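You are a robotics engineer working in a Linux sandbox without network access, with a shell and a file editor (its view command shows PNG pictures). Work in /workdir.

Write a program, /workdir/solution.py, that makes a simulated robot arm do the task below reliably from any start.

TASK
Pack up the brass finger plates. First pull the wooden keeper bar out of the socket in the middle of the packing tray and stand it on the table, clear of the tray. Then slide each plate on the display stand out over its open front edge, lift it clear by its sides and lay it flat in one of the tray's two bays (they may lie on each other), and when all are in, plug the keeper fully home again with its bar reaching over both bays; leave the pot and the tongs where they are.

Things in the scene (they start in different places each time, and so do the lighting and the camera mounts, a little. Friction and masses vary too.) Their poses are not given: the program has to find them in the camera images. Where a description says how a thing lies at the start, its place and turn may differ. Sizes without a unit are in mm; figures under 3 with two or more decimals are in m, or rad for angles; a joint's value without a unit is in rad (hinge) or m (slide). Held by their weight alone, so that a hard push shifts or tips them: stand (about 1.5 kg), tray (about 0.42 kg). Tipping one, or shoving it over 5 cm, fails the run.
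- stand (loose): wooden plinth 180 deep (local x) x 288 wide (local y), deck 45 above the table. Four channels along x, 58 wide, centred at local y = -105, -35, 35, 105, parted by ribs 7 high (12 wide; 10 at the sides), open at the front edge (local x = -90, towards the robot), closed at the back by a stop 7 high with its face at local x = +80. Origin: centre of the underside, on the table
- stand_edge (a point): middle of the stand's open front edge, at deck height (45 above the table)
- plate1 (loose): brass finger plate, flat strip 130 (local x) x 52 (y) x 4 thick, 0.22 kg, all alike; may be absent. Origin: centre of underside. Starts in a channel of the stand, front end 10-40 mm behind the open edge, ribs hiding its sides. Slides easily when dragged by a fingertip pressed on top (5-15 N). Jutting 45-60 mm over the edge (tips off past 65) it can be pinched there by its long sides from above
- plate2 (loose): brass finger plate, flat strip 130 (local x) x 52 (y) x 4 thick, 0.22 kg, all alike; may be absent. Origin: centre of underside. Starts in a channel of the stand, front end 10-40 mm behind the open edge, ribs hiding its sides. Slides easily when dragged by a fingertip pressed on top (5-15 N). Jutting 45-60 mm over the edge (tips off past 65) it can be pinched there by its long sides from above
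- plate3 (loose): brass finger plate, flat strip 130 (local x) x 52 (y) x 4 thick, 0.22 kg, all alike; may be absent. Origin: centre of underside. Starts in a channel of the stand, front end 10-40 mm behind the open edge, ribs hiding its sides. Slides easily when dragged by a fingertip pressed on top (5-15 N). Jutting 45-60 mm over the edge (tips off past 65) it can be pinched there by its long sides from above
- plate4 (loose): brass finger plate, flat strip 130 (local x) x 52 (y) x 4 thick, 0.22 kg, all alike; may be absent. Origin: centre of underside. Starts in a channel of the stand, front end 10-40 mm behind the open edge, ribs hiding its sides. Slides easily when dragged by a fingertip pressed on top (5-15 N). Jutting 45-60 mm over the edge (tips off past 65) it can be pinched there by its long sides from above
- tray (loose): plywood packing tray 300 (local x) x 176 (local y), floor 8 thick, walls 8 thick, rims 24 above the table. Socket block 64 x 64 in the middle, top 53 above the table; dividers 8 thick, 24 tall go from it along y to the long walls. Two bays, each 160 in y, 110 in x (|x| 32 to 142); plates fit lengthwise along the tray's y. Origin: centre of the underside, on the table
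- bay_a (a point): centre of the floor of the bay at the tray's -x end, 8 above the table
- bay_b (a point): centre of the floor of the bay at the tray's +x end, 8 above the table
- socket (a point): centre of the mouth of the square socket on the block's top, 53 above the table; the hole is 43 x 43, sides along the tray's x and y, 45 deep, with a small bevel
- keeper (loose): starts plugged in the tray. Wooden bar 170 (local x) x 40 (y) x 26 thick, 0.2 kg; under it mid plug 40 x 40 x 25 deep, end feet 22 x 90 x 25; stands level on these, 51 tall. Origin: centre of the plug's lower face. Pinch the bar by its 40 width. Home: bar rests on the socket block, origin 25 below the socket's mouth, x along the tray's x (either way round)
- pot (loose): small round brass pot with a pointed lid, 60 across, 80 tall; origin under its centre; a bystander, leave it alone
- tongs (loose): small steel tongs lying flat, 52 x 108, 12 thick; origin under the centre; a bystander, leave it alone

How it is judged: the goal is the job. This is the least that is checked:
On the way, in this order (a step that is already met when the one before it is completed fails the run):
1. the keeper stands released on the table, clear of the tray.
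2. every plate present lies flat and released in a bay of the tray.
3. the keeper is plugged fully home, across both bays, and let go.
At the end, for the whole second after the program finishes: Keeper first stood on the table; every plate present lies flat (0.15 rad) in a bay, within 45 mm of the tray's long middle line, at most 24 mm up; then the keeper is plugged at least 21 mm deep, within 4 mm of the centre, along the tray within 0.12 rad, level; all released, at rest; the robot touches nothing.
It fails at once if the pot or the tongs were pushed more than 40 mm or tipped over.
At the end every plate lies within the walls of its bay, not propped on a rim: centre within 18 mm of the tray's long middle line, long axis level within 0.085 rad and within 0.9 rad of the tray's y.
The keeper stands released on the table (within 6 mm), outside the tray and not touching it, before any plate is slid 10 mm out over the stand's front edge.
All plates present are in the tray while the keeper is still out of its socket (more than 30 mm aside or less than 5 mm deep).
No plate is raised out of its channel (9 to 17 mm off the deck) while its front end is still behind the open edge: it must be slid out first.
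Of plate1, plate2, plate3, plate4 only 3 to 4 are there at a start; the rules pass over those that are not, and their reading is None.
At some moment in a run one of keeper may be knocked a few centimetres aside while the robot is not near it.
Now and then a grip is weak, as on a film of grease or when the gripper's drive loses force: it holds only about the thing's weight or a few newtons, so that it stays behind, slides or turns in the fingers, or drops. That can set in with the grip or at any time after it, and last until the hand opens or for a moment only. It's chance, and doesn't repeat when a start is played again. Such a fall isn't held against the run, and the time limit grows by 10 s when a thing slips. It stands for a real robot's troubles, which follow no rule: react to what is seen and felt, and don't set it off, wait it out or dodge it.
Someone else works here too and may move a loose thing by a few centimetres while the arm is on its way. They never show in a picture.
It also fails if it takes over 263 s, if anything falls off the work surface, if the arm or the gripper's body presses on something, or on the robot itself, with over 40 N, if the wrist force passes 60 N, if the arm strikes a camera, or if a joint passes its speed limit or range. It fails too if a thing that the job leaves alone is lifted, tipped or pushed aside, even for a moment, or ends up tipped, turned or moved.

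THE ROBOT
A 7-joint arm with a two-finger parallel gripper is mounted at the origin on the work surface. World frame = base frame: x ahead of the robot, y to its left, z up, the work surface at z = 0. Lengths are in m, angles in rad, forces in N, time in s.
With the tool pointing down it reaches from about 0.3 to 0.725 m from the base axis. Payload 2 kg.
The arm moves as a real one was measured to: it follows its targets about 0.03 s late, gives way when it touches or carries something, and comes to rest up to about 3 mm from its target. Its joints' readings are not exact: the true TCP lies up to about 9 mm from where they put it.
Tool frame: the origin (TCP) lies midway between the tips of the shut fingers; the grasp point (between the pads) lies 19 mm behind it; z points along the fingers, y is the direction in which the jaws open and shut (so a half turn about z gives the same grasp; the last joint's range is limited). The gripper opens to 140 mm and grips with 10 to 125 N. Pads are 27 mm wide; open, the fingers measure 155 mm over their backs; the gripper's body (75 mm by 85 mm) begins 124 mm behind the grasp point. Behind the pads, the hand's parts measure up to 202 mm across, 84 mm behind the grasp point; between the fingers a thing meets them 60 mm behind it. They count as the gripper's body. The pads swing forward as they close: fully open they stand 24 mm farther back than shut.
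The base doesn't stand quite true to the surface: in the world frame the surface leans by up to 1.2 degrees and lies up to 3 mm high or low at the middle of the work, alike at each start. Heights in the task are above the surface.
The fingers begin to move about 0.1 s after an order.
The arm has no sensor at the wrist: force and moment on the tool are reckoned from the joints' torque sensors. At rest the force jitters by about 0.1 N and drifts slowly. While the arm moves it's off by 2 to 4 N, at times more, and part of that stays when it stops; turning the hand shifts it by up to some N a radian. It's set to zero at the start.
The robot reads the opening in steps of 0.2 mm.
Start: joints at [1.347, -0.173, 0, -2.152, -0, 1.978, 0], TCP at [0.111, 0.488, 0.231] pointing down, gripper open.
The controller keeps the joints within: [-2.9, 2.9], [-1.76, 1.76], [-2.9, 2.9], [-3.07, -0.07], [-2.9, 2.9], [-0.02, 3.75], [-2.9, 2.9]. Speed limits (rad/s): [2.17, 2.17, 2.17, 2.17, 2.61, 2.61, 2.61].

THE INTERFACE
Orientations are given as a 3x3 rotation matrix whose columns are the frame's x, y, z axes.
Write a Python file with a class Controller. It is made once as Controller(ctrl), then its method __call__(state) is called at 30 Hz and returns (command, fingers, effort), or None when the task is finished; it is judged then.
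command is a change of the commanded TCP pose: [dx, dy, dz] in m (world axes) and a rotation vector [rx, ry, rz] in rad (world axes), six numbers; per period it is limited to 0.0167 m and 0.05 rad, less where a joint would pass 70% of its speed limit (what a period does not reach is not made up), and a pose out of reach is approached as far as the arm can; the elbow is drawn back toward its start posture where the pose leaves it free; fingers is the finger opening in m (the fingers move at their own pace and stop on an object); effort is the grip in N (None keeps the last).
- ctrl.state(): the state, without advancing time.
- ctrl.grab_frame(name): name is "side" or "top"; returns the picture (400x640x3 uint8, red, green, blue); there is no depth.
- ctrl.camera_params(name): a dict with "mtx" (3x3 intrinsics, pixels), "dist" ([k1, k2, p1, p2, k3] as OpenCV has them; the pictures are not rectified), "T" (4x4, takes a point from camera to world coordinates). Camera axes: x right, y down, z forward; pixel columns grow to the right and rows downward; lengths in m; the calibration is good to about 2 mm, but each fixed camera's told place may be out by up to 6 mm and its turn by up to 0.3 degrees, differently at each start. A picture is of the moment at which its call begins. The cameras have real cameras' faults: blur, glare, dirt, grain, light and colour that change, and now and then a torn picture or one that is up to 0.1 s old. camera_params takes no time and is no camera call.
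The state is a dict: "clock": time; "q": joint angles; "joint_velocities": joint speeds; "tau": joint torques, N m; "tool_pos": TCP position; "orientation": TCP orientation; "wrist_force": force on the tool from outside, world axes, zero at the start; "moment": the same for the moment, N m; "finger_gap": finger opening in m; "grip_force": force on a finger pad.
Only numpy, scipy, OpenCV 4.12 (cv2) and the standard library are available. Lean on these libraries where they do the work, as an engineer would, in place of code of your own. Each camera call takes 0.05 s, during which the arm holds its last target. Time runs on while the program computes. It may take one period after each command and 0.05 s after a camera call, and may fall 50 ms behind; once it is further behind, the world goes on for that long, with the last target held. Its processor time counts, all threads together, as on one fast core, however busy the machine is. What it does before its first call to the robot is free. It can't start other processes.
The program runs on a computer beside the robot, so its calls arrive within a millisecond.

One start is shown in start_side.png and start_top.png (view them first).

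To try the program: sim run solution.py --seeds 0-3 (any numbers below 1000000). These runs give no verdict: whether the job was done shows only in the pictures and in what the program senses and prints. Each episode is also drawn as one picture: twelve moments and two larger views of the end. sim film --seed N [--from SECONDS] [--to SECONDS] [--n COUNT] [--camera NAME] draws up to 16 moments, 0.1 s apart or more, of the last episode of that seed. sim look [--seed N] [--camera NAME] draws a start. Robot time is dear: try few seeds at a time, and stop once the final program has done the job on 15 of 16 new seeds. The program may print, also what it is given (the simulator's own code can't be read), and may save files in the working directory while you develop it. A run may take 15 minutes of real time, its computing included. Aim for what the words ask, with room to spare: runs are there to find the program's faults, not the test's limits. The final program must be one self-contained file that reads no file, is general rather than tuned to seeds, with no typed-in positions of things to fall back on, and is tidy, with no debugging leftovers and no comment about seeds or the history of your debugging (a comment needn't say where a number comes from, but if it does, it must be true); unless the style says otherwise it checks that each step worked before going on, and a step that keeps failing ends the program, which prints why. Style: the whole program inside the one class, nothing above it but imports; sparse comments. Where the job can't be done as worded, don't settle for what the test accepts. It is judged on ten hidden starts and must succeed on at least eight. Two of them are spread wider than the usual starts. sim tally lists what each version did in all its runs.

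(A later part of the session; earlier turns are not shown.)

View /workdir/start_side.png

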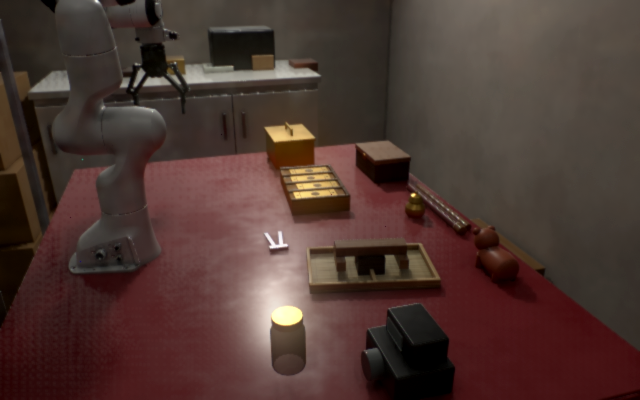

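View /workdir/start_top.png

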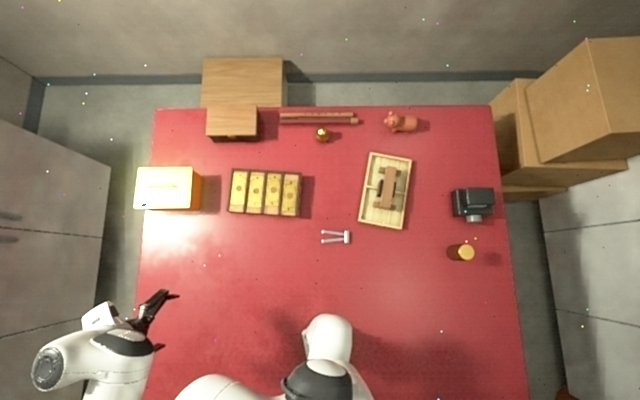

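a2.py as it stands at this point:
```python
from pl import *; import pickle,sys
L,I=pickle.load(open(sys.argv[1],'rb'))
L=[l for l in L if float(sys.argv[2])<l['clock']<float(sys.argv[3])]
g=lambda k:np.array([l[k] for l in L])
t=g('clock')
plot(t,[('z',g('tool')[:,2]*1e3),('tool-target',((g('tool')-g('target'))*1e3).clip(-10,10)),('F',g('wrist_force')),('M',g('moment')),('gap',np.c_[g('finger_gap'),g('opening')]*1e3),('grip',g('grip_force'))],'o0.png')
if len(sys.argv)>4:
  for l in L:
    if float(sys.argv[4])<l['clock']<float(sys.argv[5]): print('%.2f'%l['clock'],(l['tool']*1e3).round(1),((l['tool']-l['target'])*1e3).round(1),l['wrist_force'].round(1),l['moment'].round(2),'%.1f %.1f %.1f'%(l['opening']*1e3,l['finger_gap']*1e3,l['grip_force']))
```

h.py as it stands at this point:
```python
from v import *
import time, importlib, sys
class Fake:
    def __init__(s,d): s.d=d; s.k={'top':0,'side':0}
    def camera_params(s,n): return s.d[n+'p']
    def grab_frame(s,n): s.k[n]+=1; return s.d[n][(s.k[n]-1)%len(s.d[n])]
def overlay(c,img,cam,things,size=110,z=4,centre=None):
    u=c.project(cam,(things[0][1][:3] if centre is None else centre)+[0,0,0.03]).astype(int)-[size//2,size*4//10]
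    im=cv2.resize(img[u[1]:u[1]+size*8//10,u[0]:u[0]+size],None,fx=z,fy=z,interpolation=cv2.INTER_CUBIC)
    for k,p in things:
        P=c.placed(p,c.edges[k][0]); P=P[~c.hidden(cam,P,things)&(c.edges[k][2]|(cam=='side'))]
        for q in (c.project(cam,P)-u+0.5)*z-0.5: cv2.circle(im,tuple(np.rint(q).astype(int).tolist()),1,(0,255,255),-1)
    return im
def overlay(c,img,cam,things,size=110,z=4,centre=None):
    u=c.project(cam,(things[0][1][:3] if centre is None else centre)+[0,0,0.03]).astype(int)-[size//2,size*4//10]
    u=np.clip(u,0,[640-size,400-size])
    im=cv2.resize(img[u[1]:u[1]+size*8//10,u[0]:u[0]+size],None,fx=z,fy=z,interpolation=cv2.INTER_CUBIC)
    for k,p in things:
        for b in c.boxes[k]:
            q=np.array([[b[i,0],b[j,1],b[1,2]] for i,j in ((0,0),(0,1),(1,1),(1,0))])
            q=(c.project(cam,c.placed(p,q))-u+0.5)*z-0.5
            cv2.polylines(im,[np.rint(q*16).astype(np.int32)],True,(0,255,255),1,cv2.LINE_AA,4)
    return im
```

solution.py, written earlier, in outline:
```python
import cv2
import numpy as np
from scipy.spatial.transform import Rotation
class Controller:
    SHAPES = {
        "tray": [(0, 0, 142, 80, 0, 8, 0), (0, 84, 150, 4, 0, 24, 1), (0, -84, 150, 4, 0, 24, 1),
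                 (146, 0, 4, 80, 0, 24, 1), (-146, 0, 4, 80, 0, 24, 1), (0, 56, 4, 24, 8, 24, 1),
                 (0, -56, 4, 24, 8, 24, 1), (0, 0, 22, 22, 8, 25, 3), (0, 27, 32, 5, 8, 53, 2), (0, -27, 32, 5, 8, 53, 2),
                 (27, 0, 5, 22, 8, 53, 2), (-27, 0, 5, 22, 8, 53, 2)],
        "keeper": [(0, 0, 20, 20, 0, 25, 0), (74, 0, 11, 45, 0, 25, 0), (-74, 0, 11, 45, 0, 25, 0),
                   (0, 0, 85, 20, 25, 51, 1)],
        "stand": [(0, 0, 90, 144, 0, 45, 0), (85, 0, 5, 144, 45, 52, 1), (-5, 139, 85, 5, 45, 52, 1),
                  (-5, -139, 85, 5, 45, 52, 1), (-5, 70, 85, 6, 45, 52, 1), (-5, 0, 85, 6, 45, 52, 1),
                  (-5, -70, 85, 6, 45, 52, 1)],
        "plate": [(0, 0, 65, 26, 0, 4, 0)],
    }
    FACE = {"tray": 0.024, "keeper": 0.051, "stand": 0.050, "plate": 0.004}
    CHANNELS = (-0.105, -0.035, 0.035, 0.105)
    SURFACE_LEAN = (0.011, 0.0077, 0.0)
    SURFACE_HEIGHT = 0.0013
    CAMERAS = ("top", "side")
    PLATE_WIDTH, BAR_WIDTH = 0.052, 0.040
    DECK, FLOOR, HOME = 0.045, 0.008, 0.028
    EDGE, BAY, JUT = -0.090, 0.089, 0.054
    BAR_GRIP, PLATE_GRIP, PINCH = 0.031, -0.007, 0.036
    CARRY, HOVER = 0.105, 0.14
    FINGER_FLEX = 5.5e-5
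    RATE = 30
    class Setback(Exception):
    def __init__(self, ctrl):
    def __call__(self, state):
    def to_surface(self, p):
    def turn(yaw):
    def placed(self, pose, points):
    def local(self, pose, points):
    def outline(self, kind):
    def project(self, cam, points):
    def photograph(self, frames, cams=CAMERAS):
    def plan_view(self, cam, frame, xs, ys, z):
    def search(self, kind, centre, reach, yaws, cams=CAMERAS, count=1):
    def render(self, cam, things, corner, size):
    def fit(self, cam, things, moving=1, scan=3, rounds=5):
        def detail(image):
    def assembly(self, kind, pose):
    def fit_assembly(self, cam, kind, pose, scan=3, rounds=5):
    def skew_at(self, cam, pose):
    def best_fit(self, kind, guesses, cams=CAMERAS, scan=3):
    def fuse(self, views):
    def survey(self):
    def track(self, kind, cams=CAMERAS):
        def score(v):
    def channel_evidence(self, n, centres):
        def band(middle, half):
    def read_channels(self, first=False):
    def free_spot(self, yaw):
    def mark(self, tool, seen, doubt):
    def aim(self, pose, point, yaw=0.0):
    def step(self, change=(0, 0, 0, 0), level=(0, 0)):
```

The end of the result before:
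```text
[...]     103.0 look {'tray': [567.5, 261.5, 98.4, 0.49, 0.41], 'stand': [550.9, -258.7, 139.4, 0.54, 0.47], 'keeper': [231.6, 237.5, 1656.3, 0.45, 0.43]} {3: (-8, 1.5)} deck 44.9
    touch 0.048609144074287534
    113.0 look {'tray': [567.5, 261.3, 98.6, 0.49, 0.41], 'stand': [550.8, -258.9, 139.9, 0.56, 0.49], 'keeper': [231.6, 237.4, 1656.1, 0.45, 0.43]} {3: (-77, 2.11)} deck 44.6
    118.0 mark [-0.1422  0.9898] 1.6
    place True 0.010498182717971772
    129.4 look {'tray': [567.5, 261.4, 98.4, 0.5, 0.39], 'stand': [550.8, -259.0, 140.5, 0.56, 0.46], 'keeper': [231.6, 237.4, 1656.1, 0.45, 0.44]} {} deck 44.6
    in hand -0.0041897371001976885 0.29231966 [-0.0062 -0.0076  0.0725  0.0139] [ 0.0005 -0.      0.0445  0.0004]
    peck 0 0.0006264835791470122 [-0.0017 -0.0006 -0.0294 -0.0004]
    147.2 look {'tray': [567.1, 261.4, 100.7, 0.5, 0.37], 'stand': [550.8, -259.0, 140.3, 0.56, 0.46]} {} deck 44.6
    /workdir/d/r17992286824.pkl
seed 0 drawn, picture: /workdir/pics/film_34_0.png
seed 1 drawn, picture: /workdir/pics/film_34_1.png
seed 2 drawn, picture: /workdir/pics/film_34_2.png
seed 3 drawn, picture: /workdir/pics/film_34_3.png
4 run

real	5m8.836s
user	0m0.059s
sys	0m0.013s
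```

```bash
cd /workdir; python3 a2.py d/r17992284776.pkl 33 39 34.4 36.4 | awk 'NR%2'; cat > a3.py <<'E'
import pickle,sys,cv2,numpy as np
from h import *; from solution import Controller
ims=[]
for fn in sys.argv[1:]:
    L,I=pickle.load(open(fn,'rb')); S=[s for s in I if 'top' in s]; row=[]
    for s in (S[3],S[-2],S[-1]):
        c=Controller(Fake(s)); p=s['mem']['pose']['tray'][:3]
        row.append(overlay(c,s['top'][0],'top',[],100,4,p))
    s=S[-1]; row.append(overlay(c,s['side'][0],'side',[],134,3,p)[:320,:400])
    ims.append(np.hstack(row))
cv2.imwrite('o1.png',np.vstack(ims)[...,::-1])
E
python3 a3.py d/r17992286706.pkl d/r17992286338.pkl d/r17992286824.pkl
```

View /workdir/o1.png

```text
34.43 [ 446.2  365.3   37.3 -167.9] [-1.6 -0.7 -0.7 -2.7] [-1.6 -1.9  0.4] [ 0.1   0.01 -0.1 ] 49.9 55.3 0.0
34.50 [ 446.2  365.3   37.3 -167.8] [-1.6 -0.6 -0.7 -2.6] [-2.  -2.3  0.4] [ 0.1  -0.03 -0.1 ] 47.3 52.7 0.0
34.57 [ 446.2  365.4   37.5 -167.9] [-1.4  0.2 -0.6 -2.7] [-3.1 -2.   1.3] [ 0.05  0.41 -0.1 ] 0.0 50.7 19.9
34.63 [ 446.3  365.4   37.8 -168.1] [-1.3  0.2 -0.2 -2.9] [-3.2 -1.2  1. ] [ 0.1   0.28 -0.15] 0.0 49.1 47.1
34.70 [ 446.4  365.4   38.  -168.1] [-1.3  0.3  0.  -2.9] [-3.3 -1.7  1. ] [ 0.02  0.3  -0.16] 0.0 47.7 70.9
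34.77 [ 446.3  365.4   38.  -168.2] [-1.3  0.2 -0.  -2.9] [-2.9 -1.3  1. ] [ 0.09  0.17 -0.15] 0.0 47.7 70.9
34.83 [ 446.4  365.4   38.  -168.3] [-1.3  0.2 -0.1 -3.1] [-3.1 -1.5  1.2] [ 0.1   0.17 -0.15] 0.0 47.7 70.9
34.90 [ 446.4  365.4   38.  -168.2] [-1.3  0.3 -0.  -3. ] [-3.1 -1.7  1. ] [ 0.13  0.15 -0.15] 0.0 47.7 70.9
34.97 [ 446.3  365.4   38.  -168.3] [-1.2  0.2 -0.  -2.7] [-3.  -1.6  1.1] [ 0.12  0.14 -0.15] 0.0 47.7 70.9
35.03 [ 446.3  365.4   38.  -168.2] [-0.2  0.1 -0.  -0.4] [-2.5 -1.7  1. ] [ 0.07 -0.03 -0.15] 0.0 47.7 70.9
35.10 [ 446.2  365.4   38.  -168.2] [-0.1  0.  -0.   0.1] [-1.5 -1.5  0.5] [ 0.15 -0.32 -0.12] 0.0 47.7 70.8
35.17 [ 446.1  365.4   38.  -168.4] [-0.2 -0.  -0.  -0.1] [-1.8 -1.6  0.5] [ 0.09 -0.35 -0.15] 0.0 47.7 70.9
35.23 [ 446.1  365.4   38.  -168.4] [-0.2  0.  -0.4 -0.1] [-1.5 -1.6  0.2] [ 0.1  -0.32 -0.12] 0.0 47.7 70.8
35.30 [ 446.1  365.4   38.1 -168.5] [-0.2  0.  -1.6 -0.1] [-1.7 -1.4 -0.7] [ 0.09 -0.23 -0.11] 0.0 47.7 70.8
35.37 [ 445.9  365.4   38.3 -168.4] [-0.4  0.  -3.4 -0.1] [-1.9 -2.  -2.7] [ 0.17 -0.04 -0.1 ] 0.0 47.7 70.6
35.43 [ 445.6  365.5   38.9 -168.5] [-0.8  0.1 -5.5 -0.2] [-2.5 -2.2 -2.9] [ 0.19 -0.01 -0.11] 0.0 47.7 70.6
35.50 [ 445.6  365.6   41.2 -168.7] [-0.7  0.3 -6.6 -0.4] [-1.7 -1.4 -2.9] [ 0.15 -0.06 -0.12] 0.0 48.8 55.0
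35.57 [ 445.6  365.6   45.3 -168.9] [-0.7  0.2 -6.6 -0.6] [-1.3 -1.8 -3.9] [ 0.29 -0.06 -0.04] 0.0 51.0 15.4
35.63 [ 445.4  365.5   50.2 -169. ] [-0.9  0.2 -6.1 -0.6] [-0.8 -1.6 -1.8] [ 0.18  0.   -0.01] 0.0 51.0 13.9
35.70 [ 445.2  365.5   55.2 -168.9] [-1.1  0.1 -3.5 -0.6] [-0.1 -0.8 -0.8] [0.26 0.09 0.03] 0.0 44.7 0.0
35.77 [ 445.2  365.6   59.5 -168.8] [-1.1  0.2  0.8 -0.4] [-0.1 -0.3  0.7] [ 0.12  0.03 -0.  ] 0.0 17.8 0.0
35.83 [ 445.1  365.5   60.5 -168.9] [-1.2  0.2  1.8 -0.5] [-0.3 -0.1  0.8] [ 0.04  0.06 -0.02] 0.0 0.5 0.0
35.90 [ 444.6  365.1   59.2 -168.9] [-1.7 -0.2  0.5 -0.6] [-0.4 -1.2 -0.1] [ 0.09  0.06 -0.  ] 0.0 0.0 0.0
35.97 [ 444.2  364.8   58.  -168.9] [-2.1 -0.6 -0.7 -0.5] [-0.2 -1.3 -1. ] [0.12 0.07 0.01] 0.0 0.0 0.0
36.03 [ 444.1  364.7   57.8 -169. ] [-2.2 -0.7 -0.9 -0.6] [-0.1 -0.8 -0.1] [ 0.1   0.04 -0.01] 0.0 0.0 0.0
36.10 [ 444.3  364.9   58.  -169. ] [-2.1 -0.5 -0.7 -0.6] [-0.3 -0.8 -0.3] [ 0.11  0.03 -0.03] 0.0 0.0 0.0
36.17 [ 444.3  364.9   58.  -169. ] [-2.1 -0.5 -0.7 -0.6] [-0.7 -0.9 -0.5] [ 0.09  0.05 -0.03] 0.0 0.0 0.0
36.23 [ 444.2  364.9   57.9 -168.9] [-2.1 -0.5 -0.8 -0.6] [-0.7 -1.  -0.5] [ 0.09  0.04 -0.03] 0.0 0.0 0.0
36.30 [ 444.2  364.9   57.9 -168.9] [-2.1 -0.5 -0.8 -0.6] [-0.7 -1.  -0.5] [ 0.1   0.04 -0.04] 0.0 0.0 0.0
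36.37 [ 444.2  364.9   57.9 -168.9] [-2.1 -0.5 -0.8 -0.6] [-0.7 -0.6 -0.5] [ 0.1   0.03 -0.04] 0.0 0.0 0.0
```

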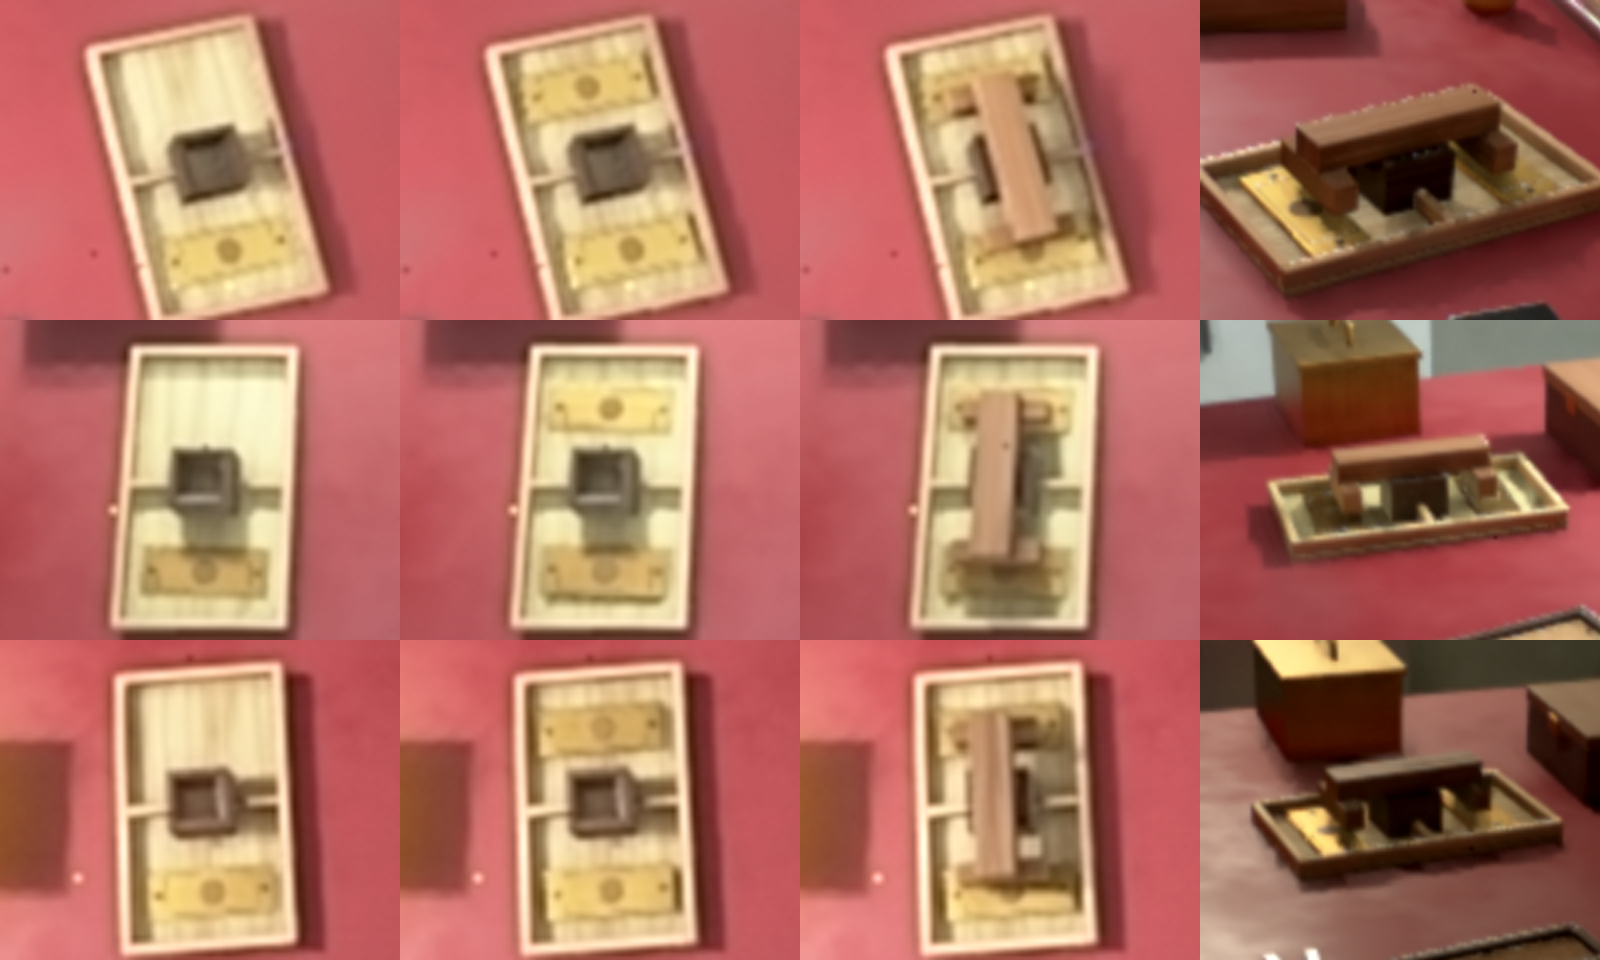

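```bash
cd /workdir; cat > a4.py <<'E'
import pickle,glob,numpy as np
np.set_printoptions(precision=2,suppress=True,linewidth=200)
for fn in sorted(glob.glob('d/r*.pkl')):
    L,I=pickle.load(open(fn,'rb')); g=lambda k:np.array([l[k] for l in L])
    z=g('tool')[:,2]; m=(g('grip_force')>40)&(z>0.1); M=g('moment'); F=g('wrist_force')
    e=np.flatnonzero(np.diff(m.astype(int)))
    print(fn,[(round(float(np.linalg.norm(M[a:b]-M[a:b].mean(0),axis=1).max()),2),round(float(np.linalg.norm(M[a:b],axis=1).max()),2),round(float(np.linalg.norm(F[a:b],axis=1).max()),1)) for a,b in zip(e[::2],e[1::2])], 'free',np.linalg.norm(M[z>0.12],axis=1).max(),np.linalg.norm(F[z>0.12],axis=1).max())
E
python3 a4.py; python3 a2.py d/r17992286706.pkl 127 147; cat p_scene.py | sed -n 1,70p
```

View /workdir/o0.png

```text
d/r17992284776.pkl [(0.19, 0.24, 4.9)] free 0.34875907910335724 5.120860238513592
d/r17992286338.pkl [(0.25, 0.3, 4.3), (0.28, 0.37, 5.4), (0.26, 0.34, 4.6), (0.31, 0.38, 4.8), (0.28, 0.34, 6.1)] free 0.5636385509858146 8.504654993048655
d/r17992286706.pkl [(1.0, 2.04, 12.2), (0.79, 1.82, 11.6), (0.66, 1.8, 11.6), (0.77, 1.8, 11.3), (0.91, 2.0, 12.7), (0.91, 1.79, 11.3)] free 2.198419561934644 13.661890906476302
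d/r17992286824.pkl [(0.2, 0.33, 7.2), (0.27, 0.5, 6.5), (0.28, 0.47, 6.9), (0.26, 0.45, 6.8), (0.29, 0.49, 6.3), (0.22, 0.34, 6.4)] free 0.5226267897651047 6.463281935946084

    # The scene

    def assembly(self, kind, pose):
        """A thing and what it carries, as far as that is known."""
        things = [(kind, pose)]
        if kind == "stand":
            things += [("plate", np.r_[self.placed(pose, [x, self.CHANNELS[n], self.DECK]), pose[3]])
                       for n, x in self.plates.items()]
        if kind == "tray" and self.plugged:
            things.append(("keeper", pose + [0, 0, self.HOME, 0]))
        return things

    def fit_assembly(self, cam, kind, pose, scan=3, rounds=5):
        things = self.assembly(kind, pose)
        return self.fit(cam, things, len(things), scan, rounds)

    def skew_at(self, cam, pose):
        """Where a camera sees a thing, less where the top camera does."""
        if cam == "top" or not self.skew:
            return np.zeros(4)
        places, skews = zip(*sorted(self.skew.items()))
        return np.array([np.interp(pose[1], places, s) for s in np.transpose(skews)])

    def best_fit(self, kind, guesses, cams=CAMERAS, scan=3):
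        tries = [{cam: self.fit_assembly(cam, kind, g + self.skew_at(cam, g), scan, 4) for cam in cams} for g in guesses]
        return max(tries, key=lambda views: sum(q for _, q in views.values()))

    def fuse(self, views):
        trust = {"top": np.ones(4), "side": np.array([1, 0.1, 1, 1])}
        return np.average([p - self.skew_at(cam, p) for cam, (p, _) in views.items()], axis=0,
                          weights=[trust[cam] * max(q, 0.01) ** 4 for cam, (_, q) in views.items()])

    def survey(self):
        self.photograph(3)
        for kind in ("tray", "stand"):
            guesses = self.search(kind, (0.53, 0, 0), (0.22, 0.48), np.arange(-1.55, 1.56, 0.06), count=4)
            self.views[kind] = self.best_fit(kind, guesses, scan=5)
        self.read_channels(first=True)
        for kind, views in self.views.items():
            views.update({cam: self.fit_assembly(cam, kind, p) for cam, (p, _) in views.items()})
        for views in self.views.values():
            (top, top_quality), (side, side_quality) = views["top"], views["side"]
            if min(top_quality, side_quality) > 0.2 and np.linalg.norm(side - top) < 0.05:
                self.skew[top[1]] = side - top
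        self.pose = {kind: self.fuse(views) for kind, views in self.views.items()}
        return all(max(q for _, q in views.values()) > 0.3 for views in self.views.values())

    def track(self, kind, cams=CAMERAS):
        """Updates a thing's pose from the latest pictures; returns how far it has moved."""
        old, before = self.pose[kind], self.views[kind]
        views = {cam: self.fit_assembly(cam, kind, before[cam][0], 3, 4) for cam in cams}

        def score(v):
            return sum(v[cam][1] for cam in cams)

        if score(views) < 0.8 * score(before):
            guesses = self.search(kind, old, (0.08, 0.08), old[3] + np.arange(-0.6, 0.61, 0.06), cams, 3)
            views = max(views, self.best_fit(kind, guesses, cams), key=score)
        if cams == self.CAMERAS:
            self.views[kind], self.pose[kind] = views, self.fuse(views)
        else:
            change = views["side"][0] - before["side"][0]
            if score(views) > 0.6 * score(before) and np.linalg.norm(change * [1, 0.6, 0, 0.08]) > 0.004:
                self.pose[kind] = old + change
                self.views[kind] = {cam: (p + change, q) for cam, (p, q) in before.items()}
        return np.linalg.norm((self.pose[kind] - old) * [1, 1, 0, 0.1])

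    def channel_evidence(self, n, centres):
        """How much better a plate at each centre explains the colours along a channel than an empty one."""
```

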